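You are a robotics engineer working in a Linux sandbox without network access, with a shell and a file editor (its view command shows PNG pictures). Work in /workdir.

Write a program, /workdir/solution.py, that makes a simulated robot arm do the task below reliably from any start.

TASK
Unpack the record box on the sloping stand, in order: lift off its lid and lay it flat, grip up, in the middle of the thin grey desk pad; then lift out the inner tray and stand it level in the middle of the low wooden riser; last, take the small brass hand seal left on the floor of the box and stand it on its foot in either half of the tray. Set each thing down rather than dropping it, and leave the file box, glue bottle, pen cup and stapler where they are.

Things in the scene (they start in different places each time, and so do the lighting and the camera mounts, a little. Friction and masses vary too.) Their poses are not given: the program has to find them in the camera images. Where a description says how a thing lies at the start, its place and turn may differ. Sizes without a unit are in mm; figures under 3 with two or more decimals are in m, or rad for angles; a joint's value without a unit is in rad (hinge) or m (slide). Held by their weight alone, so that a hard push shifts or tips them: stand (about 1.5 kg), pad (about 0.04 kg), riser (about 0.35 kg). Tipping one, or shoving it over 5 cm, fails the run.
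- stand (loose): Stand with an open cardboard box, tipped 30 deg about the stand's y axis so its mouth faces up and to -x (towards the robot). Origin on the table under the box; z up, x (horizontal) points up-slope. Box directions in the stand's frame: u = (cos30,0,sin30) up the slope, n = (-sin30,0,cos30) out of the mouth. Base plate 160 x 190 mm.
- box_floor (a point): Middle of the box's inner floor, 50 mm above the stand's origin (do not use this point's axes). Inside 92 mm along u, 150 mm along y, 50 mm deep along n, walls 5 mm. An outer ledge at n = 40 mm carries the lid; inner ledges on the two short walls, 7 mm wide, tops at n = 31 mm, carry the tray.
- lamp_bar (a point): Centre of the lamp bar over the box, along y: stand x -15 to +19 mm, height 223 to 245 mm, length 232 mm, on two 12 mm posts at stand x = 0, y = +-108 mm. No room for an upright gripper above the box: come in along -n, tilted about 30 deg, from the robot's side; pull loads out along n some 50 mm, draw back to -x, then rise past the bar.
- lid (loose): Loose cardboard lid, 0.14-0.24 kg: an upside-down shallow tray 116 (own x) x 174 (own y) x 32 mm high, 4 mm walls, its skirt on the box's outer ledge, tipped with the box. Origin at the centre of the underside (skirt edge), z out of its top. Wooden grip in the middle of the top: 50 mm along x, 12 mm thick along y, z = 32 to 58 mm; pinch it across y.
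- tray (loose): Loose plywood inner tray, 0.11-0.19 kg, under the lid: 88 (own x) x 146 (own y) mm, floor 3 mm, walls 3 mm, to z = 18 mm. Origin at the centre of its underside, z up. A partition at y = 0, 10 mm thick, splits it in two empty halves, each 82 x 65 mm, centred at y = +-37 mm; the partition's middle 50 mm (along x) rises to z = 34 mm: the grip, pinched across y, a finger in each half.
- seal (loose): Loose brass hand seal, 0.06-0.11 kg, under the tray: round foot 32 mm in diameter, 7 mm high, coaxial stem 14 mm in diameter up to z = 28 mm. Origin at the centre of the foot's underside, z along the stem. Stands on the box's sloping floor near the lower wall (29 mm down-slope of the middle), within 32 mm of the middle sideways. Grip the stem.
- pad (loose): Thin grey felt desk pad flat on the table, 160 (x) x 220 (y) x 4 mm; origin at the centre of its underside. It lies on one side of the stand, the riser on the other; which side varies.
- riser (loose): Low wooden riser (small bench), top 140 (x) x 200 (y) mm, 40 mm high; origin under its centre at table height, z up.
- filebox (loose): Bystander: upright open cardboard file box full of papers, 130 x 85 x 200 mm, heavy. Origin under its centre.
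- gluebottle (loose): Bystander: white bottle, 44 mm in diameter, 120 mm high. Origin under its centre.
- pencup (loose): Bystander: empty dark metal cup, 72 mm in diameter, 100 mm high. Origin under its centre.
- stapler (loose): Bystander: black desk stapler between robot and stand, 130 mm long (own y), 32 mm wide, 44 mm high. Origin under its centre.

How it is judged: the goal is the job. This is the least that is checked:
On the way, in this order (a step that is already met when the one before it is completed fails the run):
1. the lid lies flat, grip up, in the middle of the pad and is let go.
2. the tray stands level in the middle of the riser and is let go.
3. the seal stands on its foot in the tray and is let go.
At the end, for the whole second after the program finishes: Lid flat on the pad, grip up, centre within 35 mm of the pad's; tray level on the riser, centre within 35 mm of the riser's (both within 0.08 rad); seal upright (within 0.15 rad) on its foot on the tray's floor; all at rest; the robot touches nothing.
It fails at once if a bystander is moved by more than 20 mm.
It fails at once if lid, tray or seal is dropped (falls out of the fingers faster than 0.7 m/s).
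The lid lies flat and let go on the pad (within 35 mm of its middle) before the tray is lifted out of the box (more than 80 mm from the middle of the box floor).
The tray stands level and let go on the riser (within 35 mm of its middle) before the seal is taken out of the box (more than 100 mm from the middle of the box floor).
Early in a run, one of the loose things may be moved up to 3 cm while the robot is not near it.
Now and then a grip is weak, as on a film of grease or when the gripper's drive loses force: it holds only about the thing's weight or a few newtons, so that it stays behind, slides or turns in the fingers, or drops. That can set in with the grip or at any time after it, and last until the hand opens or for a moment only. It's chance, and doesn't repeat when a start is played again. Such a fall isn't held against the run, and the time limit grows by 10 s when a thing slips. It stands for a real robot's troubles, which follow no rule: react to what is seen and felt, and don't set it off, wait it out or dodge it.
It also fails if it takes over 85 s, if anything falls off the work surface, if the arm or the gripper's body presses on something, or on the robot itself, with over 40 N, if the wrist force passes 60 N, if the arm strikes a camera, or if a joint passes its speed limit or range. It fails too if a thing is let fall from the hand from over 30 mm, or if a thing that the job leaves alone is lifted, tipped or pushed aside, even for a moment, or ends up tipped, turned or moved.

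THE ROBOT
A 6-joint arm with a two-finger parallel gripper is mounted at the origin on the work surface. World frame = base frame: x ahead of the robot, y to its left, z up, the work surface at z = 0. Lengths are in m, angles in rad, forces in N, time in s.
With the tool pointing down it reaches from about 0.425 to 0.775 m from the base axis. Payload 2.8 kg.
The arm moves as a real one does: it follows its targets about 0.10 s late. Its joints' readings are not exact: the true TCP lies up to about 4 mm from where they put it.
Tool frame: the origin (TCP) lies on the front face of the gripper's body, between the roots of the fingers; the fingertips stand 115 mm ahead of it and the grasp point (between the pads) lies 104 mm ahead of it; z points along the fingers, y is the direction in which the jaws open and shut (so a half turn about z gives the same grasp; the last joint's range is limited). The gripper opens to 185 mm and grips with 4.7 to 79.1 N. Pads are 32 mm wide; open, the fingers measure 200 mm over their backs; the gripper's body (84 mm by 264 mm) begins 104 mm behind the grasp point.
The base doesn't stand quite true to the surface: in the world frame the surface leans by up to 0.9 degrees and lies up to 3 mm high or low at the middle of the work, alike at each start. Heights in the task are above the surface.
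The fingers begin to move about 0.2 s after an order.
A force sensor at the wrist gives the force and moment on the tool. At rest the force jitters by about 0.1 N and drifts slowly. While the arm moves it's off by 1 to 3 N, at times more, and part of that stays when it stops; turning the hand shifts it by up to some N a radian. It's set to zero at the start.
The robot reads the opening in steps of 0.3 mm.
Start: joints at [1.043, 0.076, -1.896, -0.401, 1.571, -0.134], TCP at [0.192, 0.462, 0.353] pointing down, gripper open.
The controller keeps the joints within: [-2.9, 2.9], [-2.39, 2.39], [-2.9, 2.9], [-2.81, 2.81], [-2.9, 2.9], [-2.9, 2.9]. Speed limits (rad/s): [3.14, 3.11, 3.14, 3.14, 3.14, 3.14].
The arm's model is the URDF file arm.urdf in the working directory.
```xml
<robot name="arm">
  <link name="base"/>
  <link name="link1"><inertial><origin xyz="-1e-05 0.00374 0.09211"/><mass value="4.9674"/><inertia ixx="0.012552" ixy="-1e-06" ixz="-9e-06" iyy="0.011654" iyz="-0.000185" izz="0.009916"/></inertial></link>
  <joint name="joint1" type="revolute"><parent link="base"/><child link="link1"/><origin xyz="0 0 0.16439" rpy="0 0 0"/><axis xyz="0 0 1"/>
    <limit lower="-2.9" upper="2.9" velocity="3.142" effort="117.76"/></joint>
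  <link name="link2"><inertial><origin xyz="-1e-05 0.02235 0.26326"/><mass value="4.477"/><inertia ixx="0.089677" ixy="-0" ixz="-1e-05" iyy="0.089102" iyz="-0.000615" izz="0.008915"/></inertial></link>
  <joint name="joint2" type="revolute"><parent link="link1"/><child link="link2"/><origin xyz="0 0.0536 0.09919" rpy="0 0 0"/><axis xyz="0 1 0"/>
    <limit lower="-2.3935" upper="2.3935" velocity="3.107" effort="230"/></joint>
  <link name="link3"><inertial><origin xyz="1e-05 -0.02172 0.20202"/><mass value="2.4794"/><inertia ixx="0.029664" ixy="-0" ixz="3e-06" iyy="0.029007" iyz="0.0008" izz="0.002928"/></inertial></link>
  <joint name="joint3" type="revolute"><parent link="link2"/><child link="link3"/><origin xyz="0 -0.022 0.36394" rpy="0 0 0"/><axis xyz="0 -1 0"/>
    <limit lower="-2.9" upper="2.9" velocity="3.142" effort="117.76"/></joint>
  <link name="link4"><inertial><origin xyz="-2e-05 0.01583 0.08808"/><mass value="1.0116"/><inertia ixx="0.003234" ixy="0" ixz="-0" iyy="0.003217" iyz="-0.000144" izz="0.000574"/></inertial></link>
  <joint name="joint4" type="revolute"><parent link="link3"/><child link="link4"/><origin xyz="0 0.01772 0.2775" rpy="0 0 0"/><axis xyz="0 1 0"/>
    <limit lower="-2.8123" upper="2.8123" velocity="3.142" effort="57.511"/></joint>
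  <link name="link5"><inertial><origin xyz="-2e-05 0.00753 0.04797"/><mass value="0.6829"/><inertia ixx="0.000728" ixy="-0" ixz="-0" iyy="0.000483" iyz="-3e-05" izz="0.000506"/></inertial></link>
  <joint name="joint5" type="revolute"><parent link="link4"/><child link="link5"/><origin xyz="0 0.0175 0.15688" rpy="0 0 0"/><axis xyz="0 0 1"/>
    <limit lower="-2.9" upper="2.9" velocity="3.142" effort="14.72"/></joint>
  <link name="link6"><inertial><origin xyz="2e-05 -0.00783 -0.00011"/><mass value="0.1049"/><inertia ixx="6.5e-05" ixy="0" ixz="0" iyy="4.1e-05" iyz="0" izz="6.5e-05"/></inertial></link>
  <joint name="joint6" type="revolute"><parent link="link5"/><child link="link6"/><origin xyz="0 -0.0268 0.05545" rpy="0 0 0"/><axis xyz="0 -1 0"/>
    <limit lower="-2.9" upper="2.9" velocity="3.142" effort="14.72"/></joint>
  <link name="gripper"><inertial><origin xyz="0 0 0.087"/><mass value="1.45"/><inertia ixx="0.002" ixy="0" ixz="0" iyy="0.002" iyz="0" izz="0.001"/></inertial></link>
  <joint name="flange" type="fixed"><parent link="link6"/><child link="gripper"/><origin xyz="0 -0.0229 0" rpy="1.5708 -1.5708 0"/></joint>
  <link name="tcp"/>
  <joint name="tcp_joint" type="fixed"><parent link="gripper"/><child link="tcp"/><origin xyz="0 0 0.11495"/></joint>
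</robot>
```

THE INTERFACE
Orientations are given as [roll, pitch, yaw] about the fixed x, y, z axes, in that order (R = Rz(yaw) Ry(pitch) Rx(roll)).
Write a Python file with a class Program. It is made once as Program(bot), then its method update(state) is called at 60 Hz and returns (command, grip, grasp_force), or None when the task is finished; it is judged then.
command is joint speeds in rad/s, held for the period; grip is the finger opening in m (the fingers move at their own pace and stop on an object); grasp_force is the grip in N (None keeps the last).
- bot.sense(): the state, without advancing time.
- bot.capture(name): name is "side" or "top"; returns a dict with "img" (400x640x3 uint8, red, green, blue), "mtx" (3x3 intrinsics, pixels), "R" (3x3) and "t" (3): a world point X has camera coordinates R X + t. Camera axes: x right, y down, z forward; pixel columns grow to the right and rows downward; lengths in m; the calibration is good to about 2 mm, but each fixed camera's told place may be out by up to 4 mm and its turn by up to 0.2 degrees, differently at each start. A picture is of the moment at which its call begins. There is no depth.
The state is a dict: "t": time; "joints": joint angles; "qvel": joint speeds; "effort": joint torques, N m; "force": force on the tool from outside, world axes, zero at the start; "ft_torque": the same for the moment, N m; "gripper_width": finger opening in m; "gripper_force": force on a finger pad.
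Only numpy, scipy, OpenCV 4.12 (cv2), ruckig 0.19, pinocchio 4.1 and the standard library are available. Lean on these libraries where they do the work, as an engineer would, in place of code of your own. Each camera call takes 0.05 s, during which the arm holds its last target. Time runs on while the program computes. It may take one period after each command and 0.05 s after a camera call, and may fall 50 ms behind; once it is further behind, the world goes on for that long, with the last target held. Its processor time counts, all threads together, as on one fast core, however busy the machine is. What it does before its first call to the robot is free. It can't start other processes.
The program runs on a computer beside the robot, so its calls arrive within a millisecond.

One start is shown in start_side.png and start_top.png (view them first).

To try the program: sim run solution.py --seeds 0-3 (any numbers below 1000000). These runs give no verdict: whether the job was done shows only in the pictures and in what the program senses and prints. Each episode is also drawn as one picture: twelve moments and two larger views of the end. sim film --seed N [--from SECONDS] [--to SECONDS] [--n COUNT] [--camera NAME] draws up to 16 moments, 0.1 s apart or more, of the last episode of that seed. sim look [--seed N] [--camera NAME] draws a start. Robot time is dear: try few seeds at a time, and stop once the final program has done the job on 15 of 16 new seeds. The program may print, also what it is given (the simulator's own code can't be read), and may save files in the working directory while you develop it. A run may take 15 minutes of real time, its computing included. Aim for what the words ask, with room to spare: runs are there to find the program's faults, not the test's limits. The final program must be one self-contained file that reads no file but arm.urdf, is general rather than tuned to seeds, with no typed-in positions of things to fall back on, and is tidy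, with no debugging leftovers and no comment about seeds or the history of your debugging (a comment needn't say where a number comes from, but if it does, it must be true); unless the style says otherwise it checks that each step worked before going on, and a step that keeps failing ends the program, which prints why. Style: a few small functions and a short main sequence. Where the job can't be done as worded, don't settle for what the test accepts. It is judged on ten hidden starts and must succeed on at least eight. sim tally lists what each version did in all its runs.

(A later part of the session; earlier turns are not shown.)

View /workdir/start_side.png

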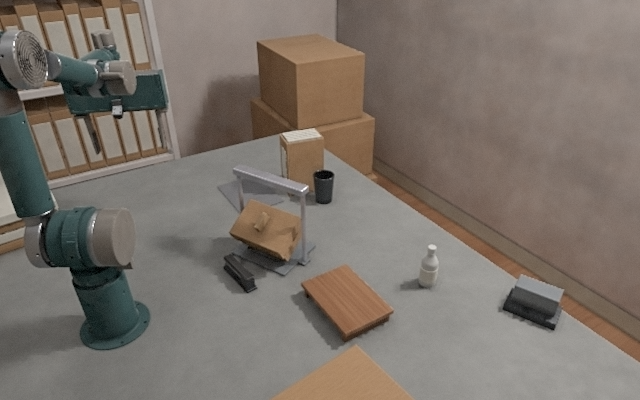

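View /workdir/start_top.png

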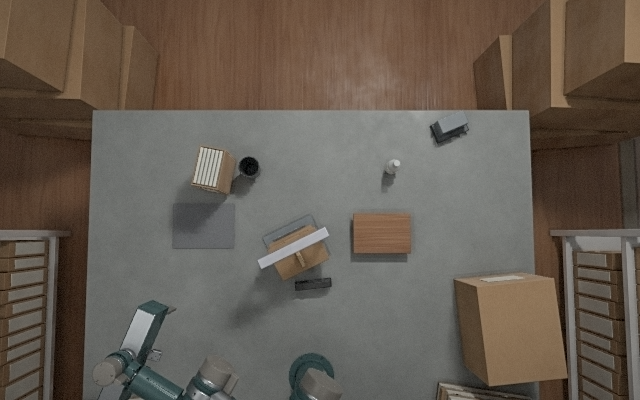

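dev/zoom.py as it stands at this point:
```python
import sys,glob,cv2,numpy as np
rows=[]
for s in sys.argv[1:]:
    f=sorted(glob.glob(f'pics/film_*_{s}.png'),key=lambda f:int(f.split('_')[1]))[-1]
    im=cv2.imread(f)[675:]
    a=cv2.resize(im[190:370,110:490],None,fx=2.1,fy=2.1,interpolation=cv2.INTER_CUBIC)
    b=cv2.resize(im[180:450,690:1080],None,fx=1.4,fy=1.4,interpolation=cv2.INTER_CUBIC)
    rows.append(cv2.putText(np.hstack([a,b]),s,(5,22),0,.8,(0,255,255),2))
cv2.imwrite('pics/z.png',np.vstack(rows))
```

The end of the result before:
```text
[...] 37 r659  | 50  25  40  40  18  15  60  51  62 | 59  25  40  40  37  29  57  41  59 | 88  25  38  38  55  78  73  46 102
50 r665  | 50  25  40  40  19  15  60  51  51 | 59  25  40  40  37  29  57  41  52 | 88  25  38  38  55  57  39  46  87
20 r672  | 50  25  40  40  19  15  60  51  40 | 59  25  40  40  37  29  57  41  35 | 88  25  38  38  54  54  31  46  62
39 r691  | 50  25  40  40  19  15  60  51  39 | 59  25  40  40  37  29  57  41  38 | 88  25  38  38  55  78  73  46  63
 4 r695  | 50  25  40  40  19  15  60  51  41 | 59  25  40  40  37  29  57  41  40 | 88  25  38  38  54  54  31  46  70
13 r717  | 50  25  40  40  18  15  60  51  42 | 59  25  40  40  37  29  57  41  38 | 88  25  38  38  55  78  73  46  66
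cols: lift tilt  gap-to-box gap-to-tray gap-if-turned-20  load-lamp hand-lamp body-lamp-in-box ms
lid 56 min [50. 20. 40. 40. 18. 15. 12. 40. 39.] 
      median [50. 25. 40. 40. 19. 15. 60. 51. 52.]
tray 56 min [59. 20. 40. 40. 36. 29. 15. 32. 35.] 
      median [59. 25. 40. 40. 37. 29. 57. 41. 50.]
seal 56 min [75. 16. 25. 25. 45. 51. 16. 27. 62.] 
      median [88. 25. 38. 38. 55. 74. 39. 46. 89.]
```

```bash
cd /workdir && diff dev/solution_v14.py solution.py | grep '^>' ; awk 'length>120' solution.py; grep -n -i -E "seed|debug|todo|pickle|open\(" solution.py; md5sum solution.py; sim run solution.py --seeds 300-303 | tee final1.txt | grep -v drawn; sim tally | tail -1; python3 dev/zoom.py 300 301 302 303
```

View /workdir/pics/z.png

```text
>     lift: float         # least travel that frees it from the box
> TRAVEL_HEIGHT = 0.17                            # of a load or the empty fingers: over bottle, cup and stapler
> EASE = (0.002, 0, 0.001)                        # takes a load off the wall of the box that it leans on
>         yellow = cv2.transform(cv2.log(smooth + 5) + smooth / 150, np.float32([[-0.5, 2.5, -2]]))
>         room = (0.002, 0.06, 0.001) if load is SEAL else 0.001
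>         shift, turn = SCATTER['closed box' if closed else name]
> 
>         def unmoved(T):
>             return norm((T - old)[:2, 3]) < shift and abs(heading(inv(old) @ T)) < turn
> 
>         fits = [self.best_fit(name, [T], closed=closed) for T in [old] + [T for _, T in found[:2]]]
>         score, T = best_first((score + 0.08 * unmoved(T), T) for score, T in fits)[0]   # a move must be plain
>         if score < 0.4 or unmoved(T):
>         change = inv(old) @ T
>         print(f'The {name} is seen {1000 * norm(change[:2, 3]):.0f} mm from where it was.')
>         if score < 0.47 or not alike(known, T, 0.02, 0.1):
>         # It may have slid along the pads, but across them the arm knows its place better than the cameras.
>         self.poses[load.name] = known @ pose(((inv(known) @ T)[0, 3], 0, 0))
>         boxed = self.in_box(SEAL)
>         area = (self.seat(SEAL), 0.001, 0.036) if boxed else (self.poses['seal'], 0.01, 0.01)
>         if score < (0.15 if boxed else 0.3):    # in the box it may lie in deep shadow
>             return False
>         self.poses['seal'] = T
>         return True
>         if score < (0.7 if load is LID else 0.55):     # the tray's thin walls never score as high
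>         for surface in ((self.seat(SEAL), 0.001, 0.056), (shifted(tray, 0.003 * UP), 0.027, 0.056),
>         if best[0] < 0.3:
>             if min(norm(self.state['force'] - zero), norm(self.state['force'])) > 15:   # new force, not relief
>         for _ in range(4):
>     for route in routes(scene.poses['stand'], start[:3, 3], goal[:3, 3], TRAVEL_HEIGHT):
> def boxed_grasps(load):
>     room = (WALL_ROOM if load is SEAL else 0, 0, 0)
>     lifts = load.lift + np.array([0.025, 0.012, 0])
>     for lift, tilt, straighten in product(lifts, rad([-5, -8, -10, -12, -14, -16, -18]), (0, 2.5)):
>         lifted = shifted(grasp, lift * UP) @ pose(tilt=-straighten * lift)
> def plan_grasp(arm, scene, load, T):
>     """The reachable grasp that has the most room, lifts the furthest and is the least awkward."""
>         options, points = boxed_grasps(load), BODY_POINTS
>         merit = min(gap, 0.025) + 0.15 * lifted[2, 3] - 0.01 * lean(lifted) - 0.001 * abs(heading(poses[0]))
>         hands = [shifted(T, z * UP) @ inv(arm.in_hand) for z in (-0.01, 0.04, TRAVEL_HEIGHT - T[2, 3])]
>         """The load's pose for the fingers to go to."""
>         T, seat = self.scene.poses[load.name], self.scene.seat(load)
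>             return T
>         y = np.clip((inv(seat) @ T)[1, 3], -0.028, 0.028)   # keeps the outer finger off the tray's ledge
>         return shifted(seat @ pose((0, y, 0)), self.bias)
>         T, boxed = self.aim(load), scene.in_box(load)
>         above, entry, grasp, lifted = plan_grasp(arm, scene, load, T)
>             if boxed and load is SEAL:      # it rests against the lower wall
>             if boxed:
>                 yield from arm.move(shifted(arm.hand(arm.q), T[:3, :3] @ EASE), 0.05)
>             yield from arm.move(shifted(T, 0.016 * UP) @ inv(arm.in_hand), 0.05)
b17fdf378c5c6ffcd31027c561587502  solution.py
seed 300: ran (52.59 s, 2.01 s of it while the program computed)
  peaks (forces smoothed over 0.04 s; joint_speed as a share of its limit): {'wrist_N': 11.98, 'joint_speed': 0.48}
  printed:
    The pad is seen 23 mm from where it was.
    Done: the lid is on the pad, the tray on the riser and the seal in the tray.
seed 301: ran (54.41 s, 2.16 s of it while the program computed)
  peaks (forces smoothed over 0.04 s; joint_speed as a share of its limit): {'wrist_N': 12.32, 'joint_speed': 0.48}
  printed:
    The pad is seen 16 mm from where it was.
    The grip on the tray is weak: gripping again.
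    Done: the lid is on the pad, the tray on the riser and the seal in the tray.
seed 302: ran (55.77 s, 1.73 s of it while the program computed)
  peaks (forces smoothed over 0.04 s; joint_speed as a share of its limit): {'wrist_N': 7.56, 'joint_speed': 0.48}
  printed:
    The riser is seen 22 mm from where it was.
    The grip on the tray is weak: gripping again.
    Done: the lid is on the pad, the tray on the riser and the seal in the tray.
seed 303: ran (80.43 s, 4.34 s of it while the program computed)
  peaks (forces smoothed over 0.04 s; joint_speed as a share of its limit): {'wrist_N': 9.47, 'joint_speed': 0.48}
  printed:
    The grip on the lid is weak: gripping again.
    At 12.1 s: the grip on the lid was failing, so it was put back.
    At 22.5 s: the grip on the lid was failing, so it was put back.
    The riser is seen 29 mm from where it was.
    Done: the lid is on the pad, the tray on the riser and the seal in the tray.
4 run
version 20, solution.py as it stands: 4 runs, on seeds 300-303; peak wrist force 12 N, highest fall 1 mm, largest shift of a thing to be left alone 3 mm
```

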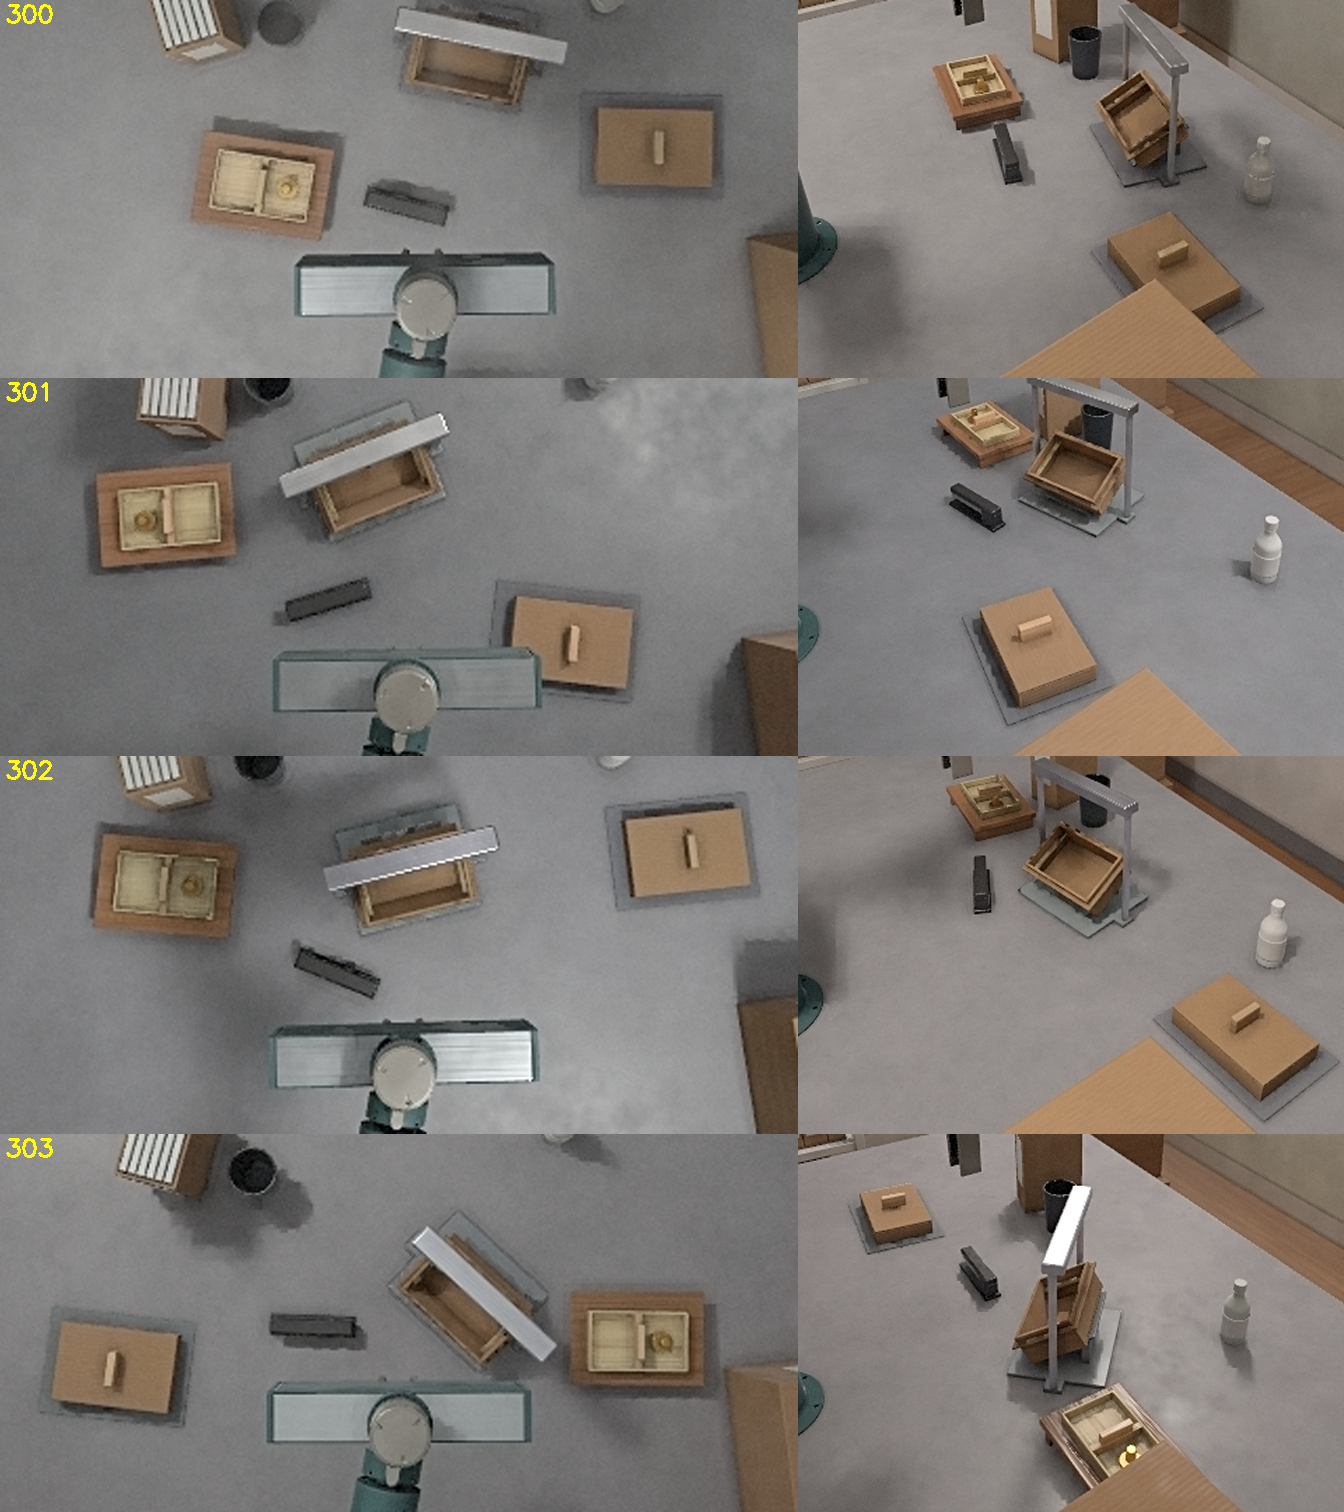

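```bash
cd /workdir && sim run solution.py --seeds 304-309 | tee final2.txt | grep -v drawn; sim tally | tail -1;  sim run solution.py --seeds 310-315 | tee final3.txt | grep -v drawn; sim tally | tail -1; python3 dev/zoom.py 304 305 306 307; cp pics/z.png pics/za.png; python3 dev/zoom.py 308 309 310 311; cp pics/z.png pics/zb.png; python3 dev/zoom.py 312 313 314 315
```

View /workdir/pics/za.png

View /workdir/pics/zb.png

View /workdir/pics/z.png

```text
seed 304: ran (56.17 s, 2.32 s of it while the program computed)
  peaks (forces smoothed over 0.04 s; joint_speed as a share of its limit): {'wrist_N': 11.98, 'joint_speed': 0.48}
  printed:
    The grip on the lid is weak: gripping again.
    The riser is seen 17 mm from where it was.
    Done: the lid is on the pad, the tray on the riser and the seal in the tray.
seed 305: ran (53.4 s, 2.13 s of it while the program computed)
  peaks (forces smoothed over 0.04 s; joint_speed as a share of its limit): {'wrist_N': 11.66, 'joint_speed': 0.48}
  printed:
    The pad is seen 20 mm from where it was.
    The pad is seen 7 mm from where it was.
    Done: the lid is on the pad, the tray on the riser and the seal in the tray.
seed 306: ran (55.45 s, 3.03 s of it while the program computed)
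  peaks (forces smoothed over 0.04 s; joint_speed as a share of its limit): {'wrist_N': 8.39, 'joint_speed': 0.48}
  printed:
    The pad is seen 25 mm from where it was.
    Done: the lid is on the pad, the tray on the riser and the seal in the tray.
seed 307: ran (52.59 s, 2.24 s of it while the program computed)
  peaks (forces smoothed over 0.04 s; joint_speed as a share of its limit): {'wrist_N': 11.44, 'joint_speed': 0.48}
  printed:
    The pad is seen 19 mm from where it was.
    Done: the lid is on the pad, the tray on the riser and the seal in the tray.
seed 308: ran (51.63 s, 1.88 s of it while the program computed)
  peaks (forces smoothed over 0.04 s; joint_speed as a share of its limit): {'wrist_N': 9.39, 'joint_speed': 0.48}
  printed:
    The pad is seen 27 mm from where it was.
    Done: the lid is on the pad, the tray on the riser and the seal in the tray.
seed 309: ran (54.89 s, 2.56 s of it while the program computed)
  peaks (forces smoothed over 0.04 s; joint_speed as a share of its limit): {'wrist_N': 9.49, 'joint_speed': 0.48}
  printed:
    The riser is seen 19 mm from where it was.
    Done: the lid is on the pad, the tray on the riser and the seal in the tray.
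6 run
version 20, solution.py as it stands: 10 runs, on seeds 300-309; peak wrist force 12 N, highest fall 1 mm, largest shift of a thing to be left alone 3 mm
seed 310: ran (54.78 s, 2.27 s of it while the program computed)
  peaks (forces smoothed over 0.04 s; joint_speed as a share of its limit): {'wrist_N': 8.64, 'joint_speed': 0.48}
  printed:
    The pad is seen 28 mm from where it was.
    Done: the lid is on the pad, the tray on the riser and the seal in the tray.
seed 311: ran (52.57 s, 2.0 s of it while the program computed)
  peaks (forces smoothed over 0.04 s; joint_speed as a share of its limit): {'wrist_N': 9.09, 'joint_speed': 0.48}
  printed:
    The riser is seen 20 mm from where it was.
    Done: the lid is on the pad, the tray on the riser and the seal in the tray.
seed 312: ran (52.51 s, 2.11 s of it while the program computed)
  peaks (forces smoothed over 0.04 s; joint_speed as a share of its limit): {'wrist_N': 8.95, 'joint_speed': 0.49}
  printed:
    The pad is seen 22 mm from where it was.
    Done: the lid is on the pad, the tray on the riser and the seal in the tray.
seed 313: ran (59.03 s, 3.08 s of it while the program computed)
  peaks (forces smoothed over 0.04 s; joint_speed as a share of its limit): {'wrist_N': 8.23, 'joint_speed': 0.48}
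  printed:
    The pad is seen 24 mm from where it was.
    The grip on the tray is weak: gripping again.
    The grip on the tray is weak: gripping again.
    The grip on the seal is weak: gripping again.
    Done: the lid is on the pad, the tray on the riser and the seal in the tray.
seed 314: ran (52.45 s, 2.42 s of it while the program computed)
  peaks (forces smoothed over 0.04 s; joint_speed as a share of its limit): {'wrist_N': 9.46, 'joint_speed': 0.5}
  printed:
    The riser is seen 18 mm from where it was.
    Done: the lid is on the pad, the tray on the riser and the seal in the tray.
seed 315: ran (53.17 s, 2.35 s of it while the program computed)
  peaks (forces smoothed over 0.04 s; joint_speed as a share of its limit): {'wrist_N': 10.15, 'joint_speed': 0.49}
  printed:
    The pad is seen 27 mm from where it was.
    Done: the lid is on the pad, the tray on the riser and the seal in the tray.
6 run
version 20, solution.py as it stands: 16 runs, on seeds 300-315; peak wrist force 12 N, highest fall 1 mm, largest shift of a thing to be left alone 3 mm
```

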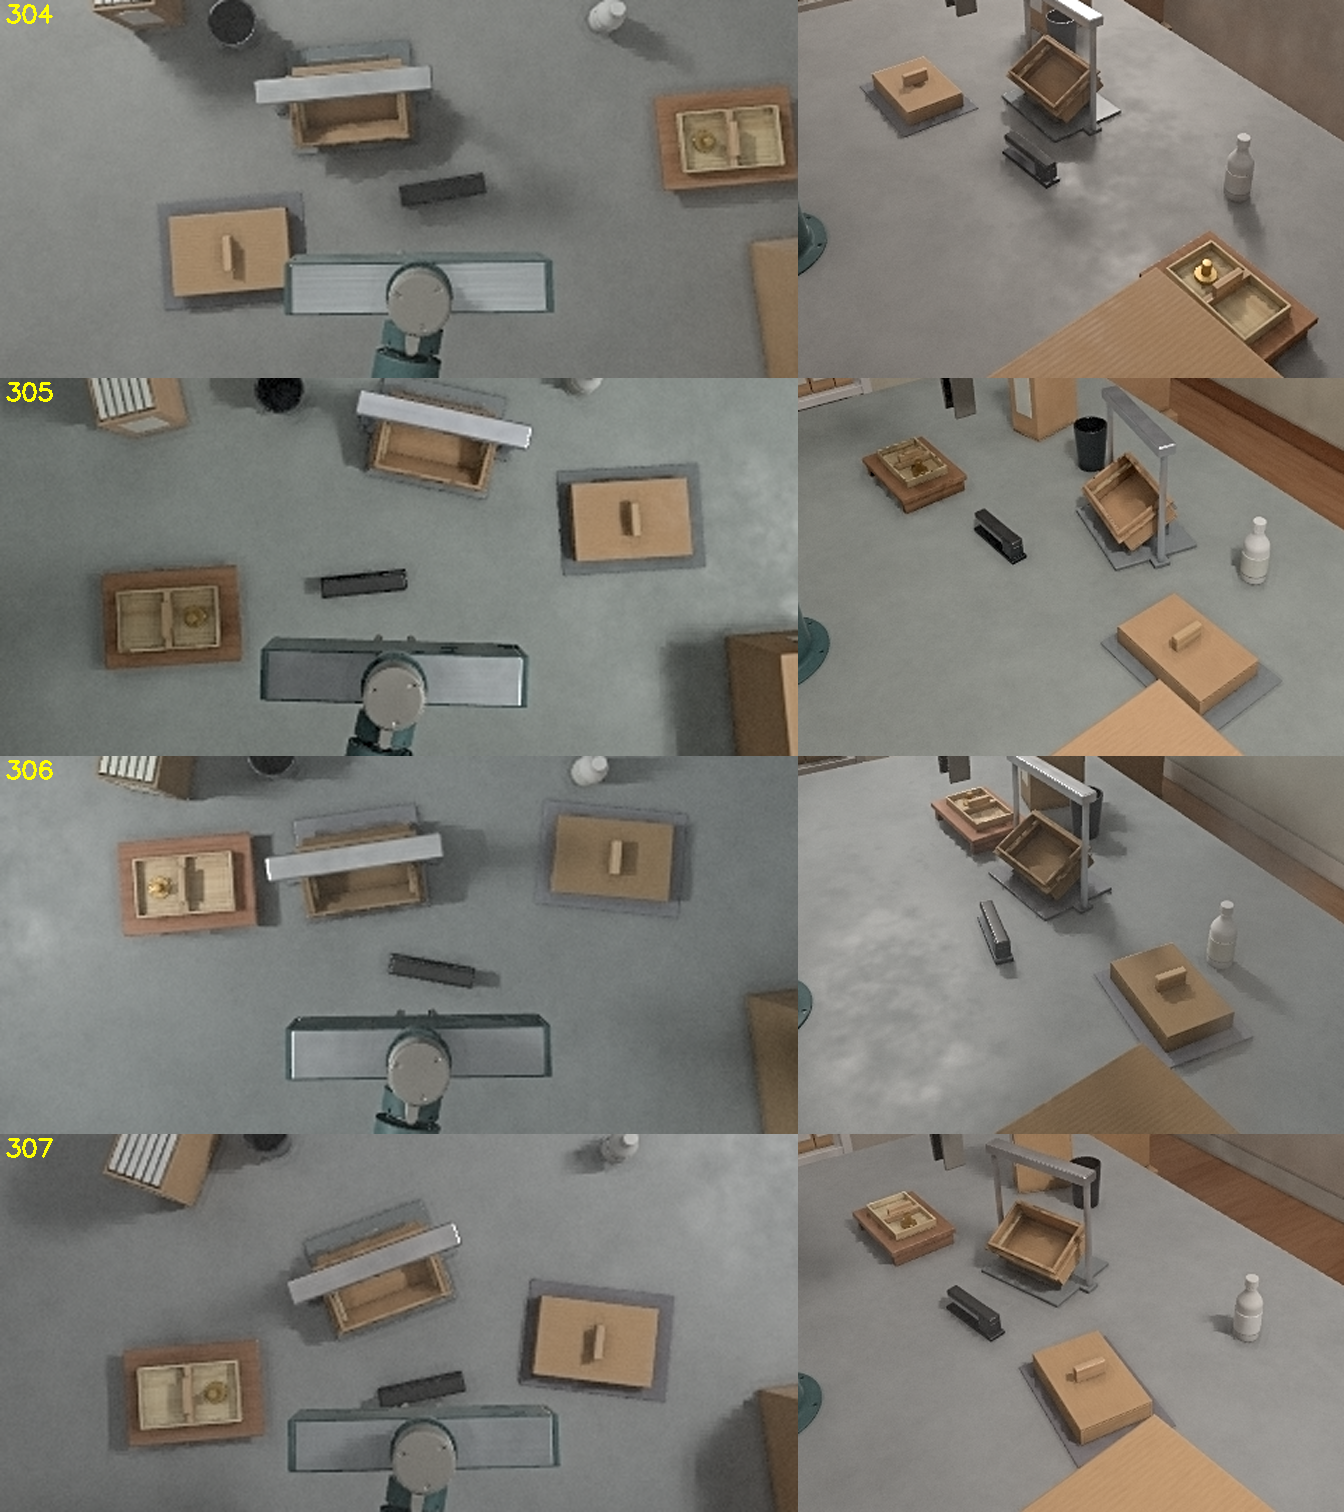

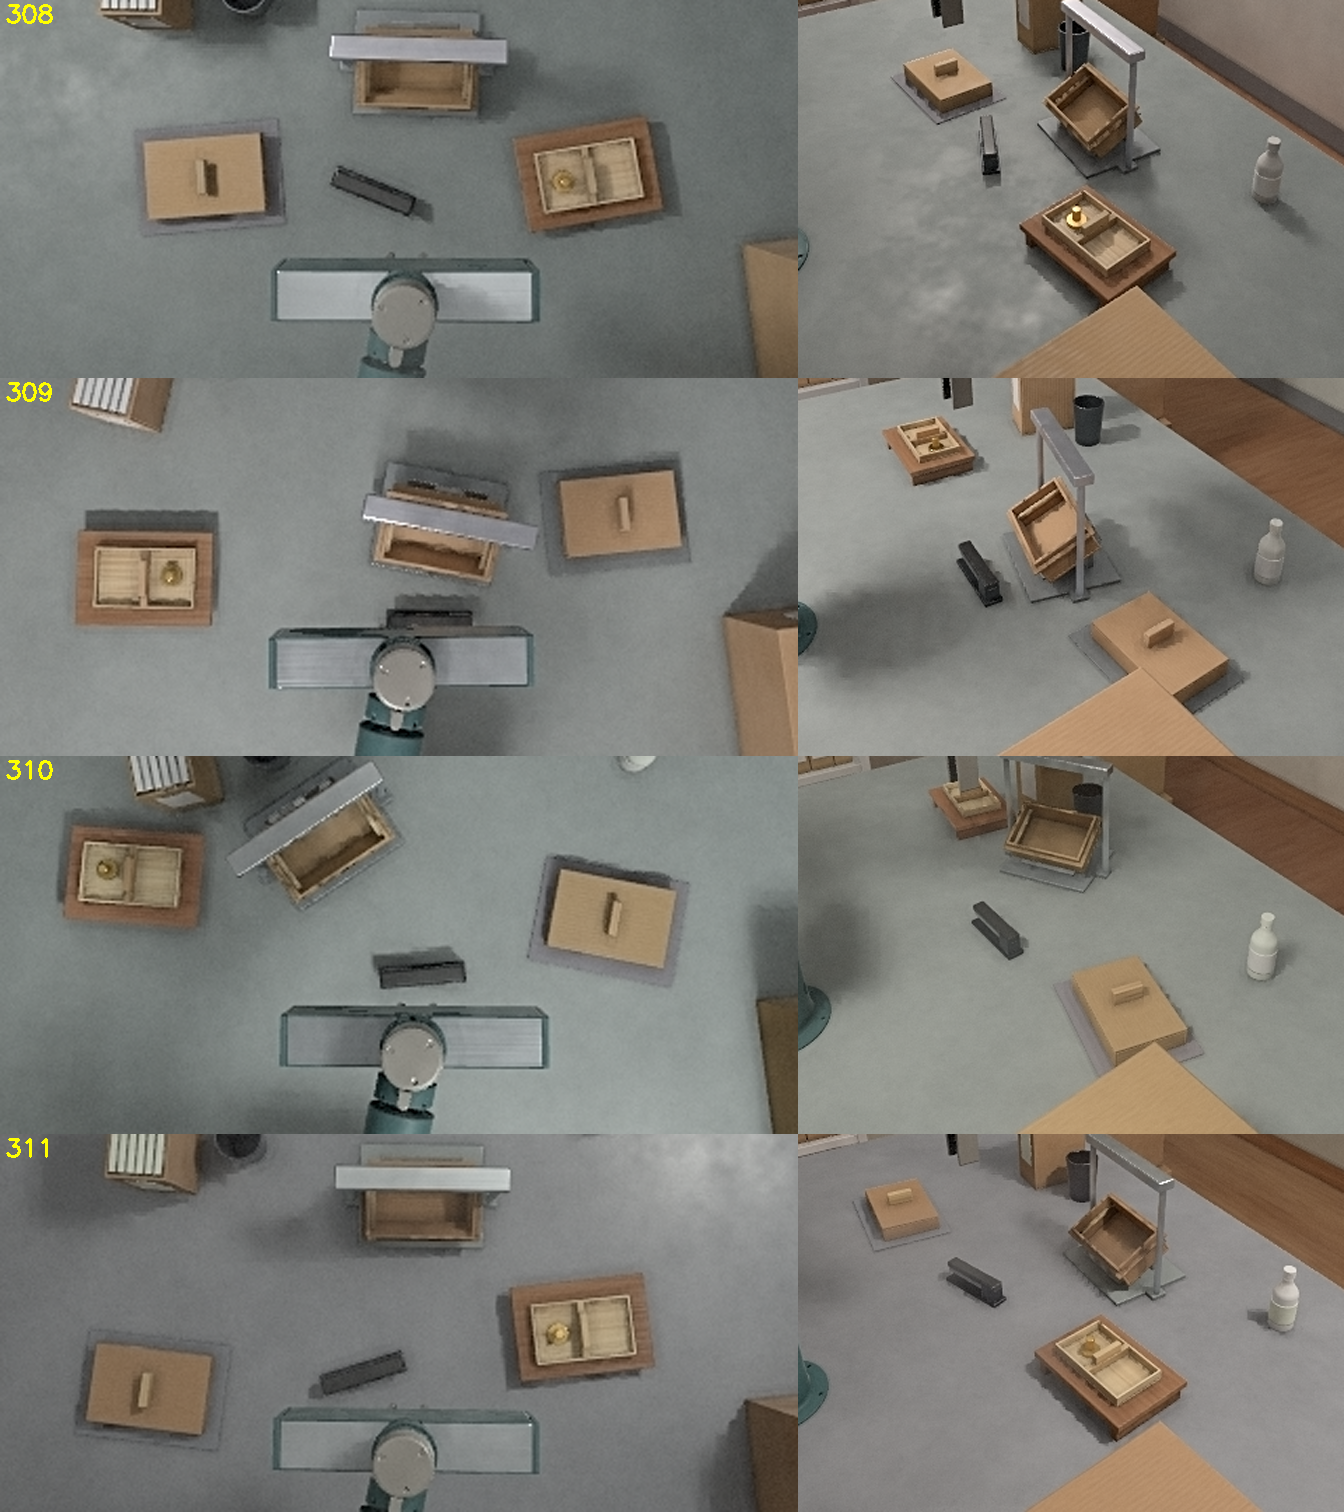

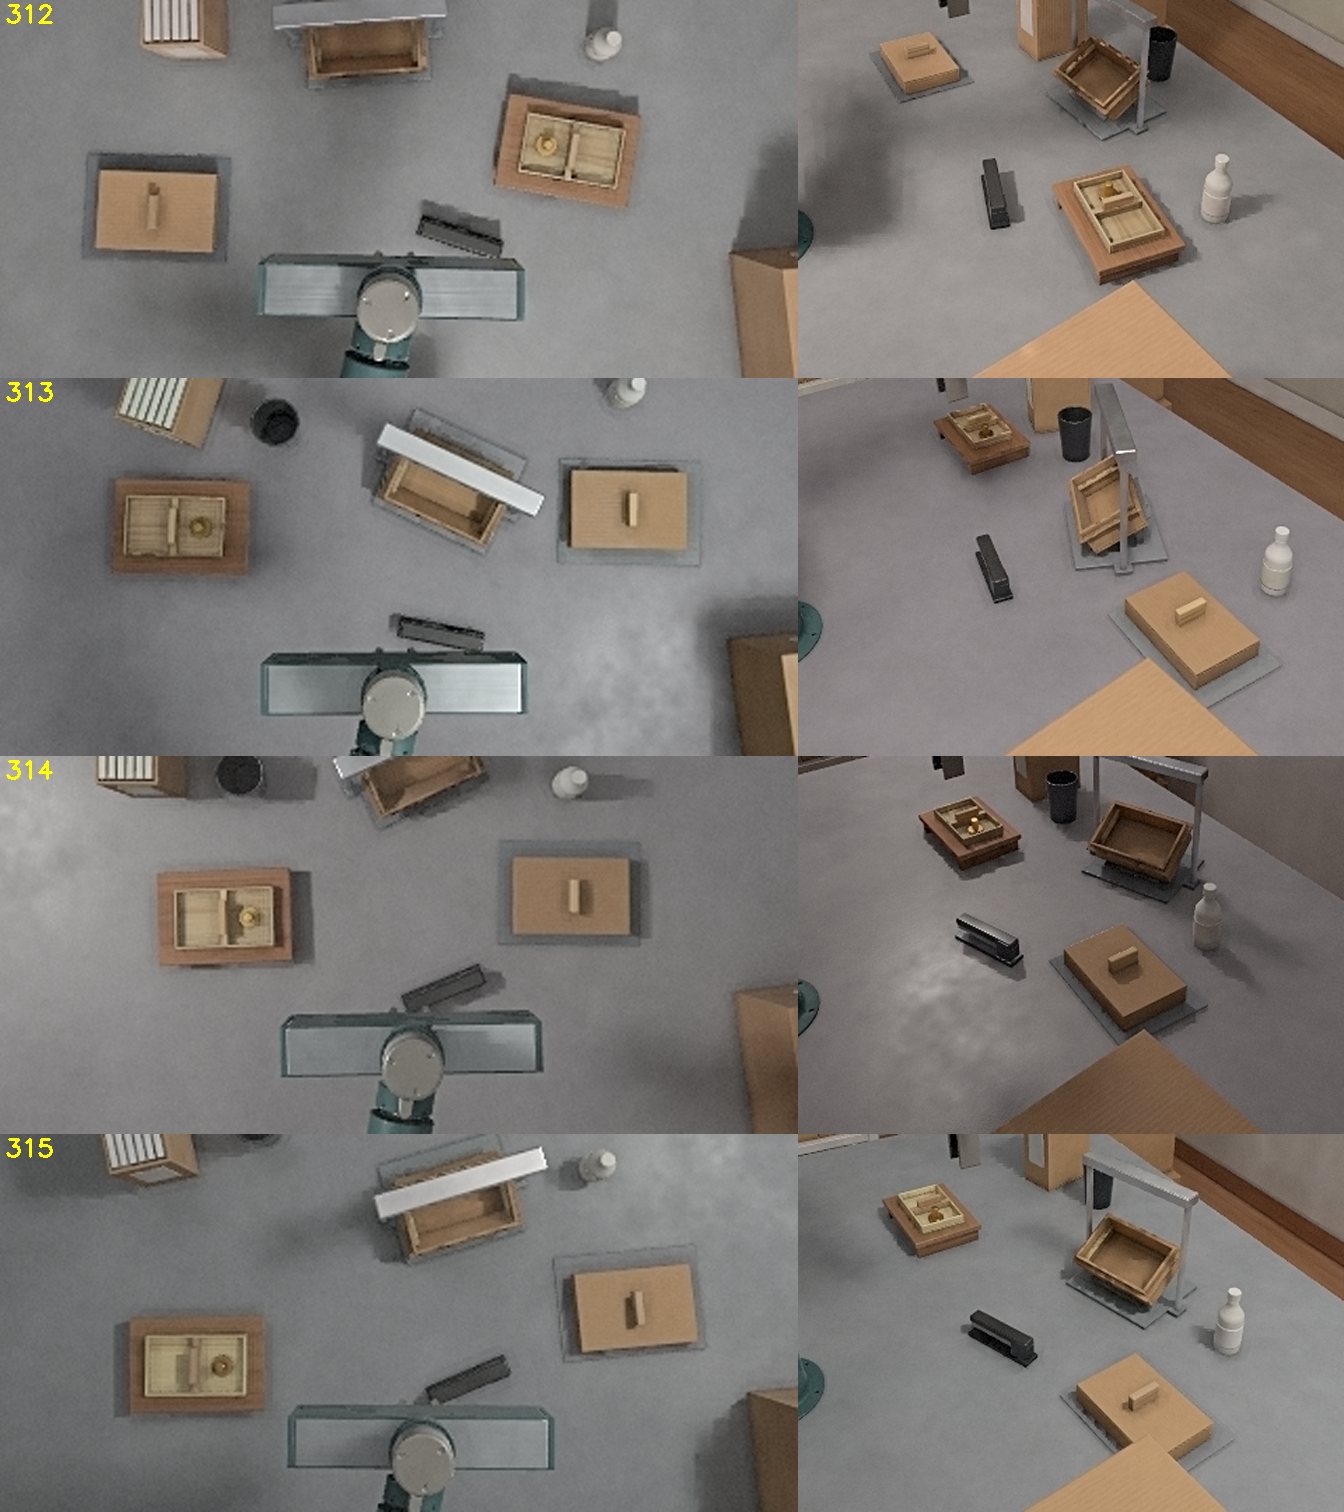

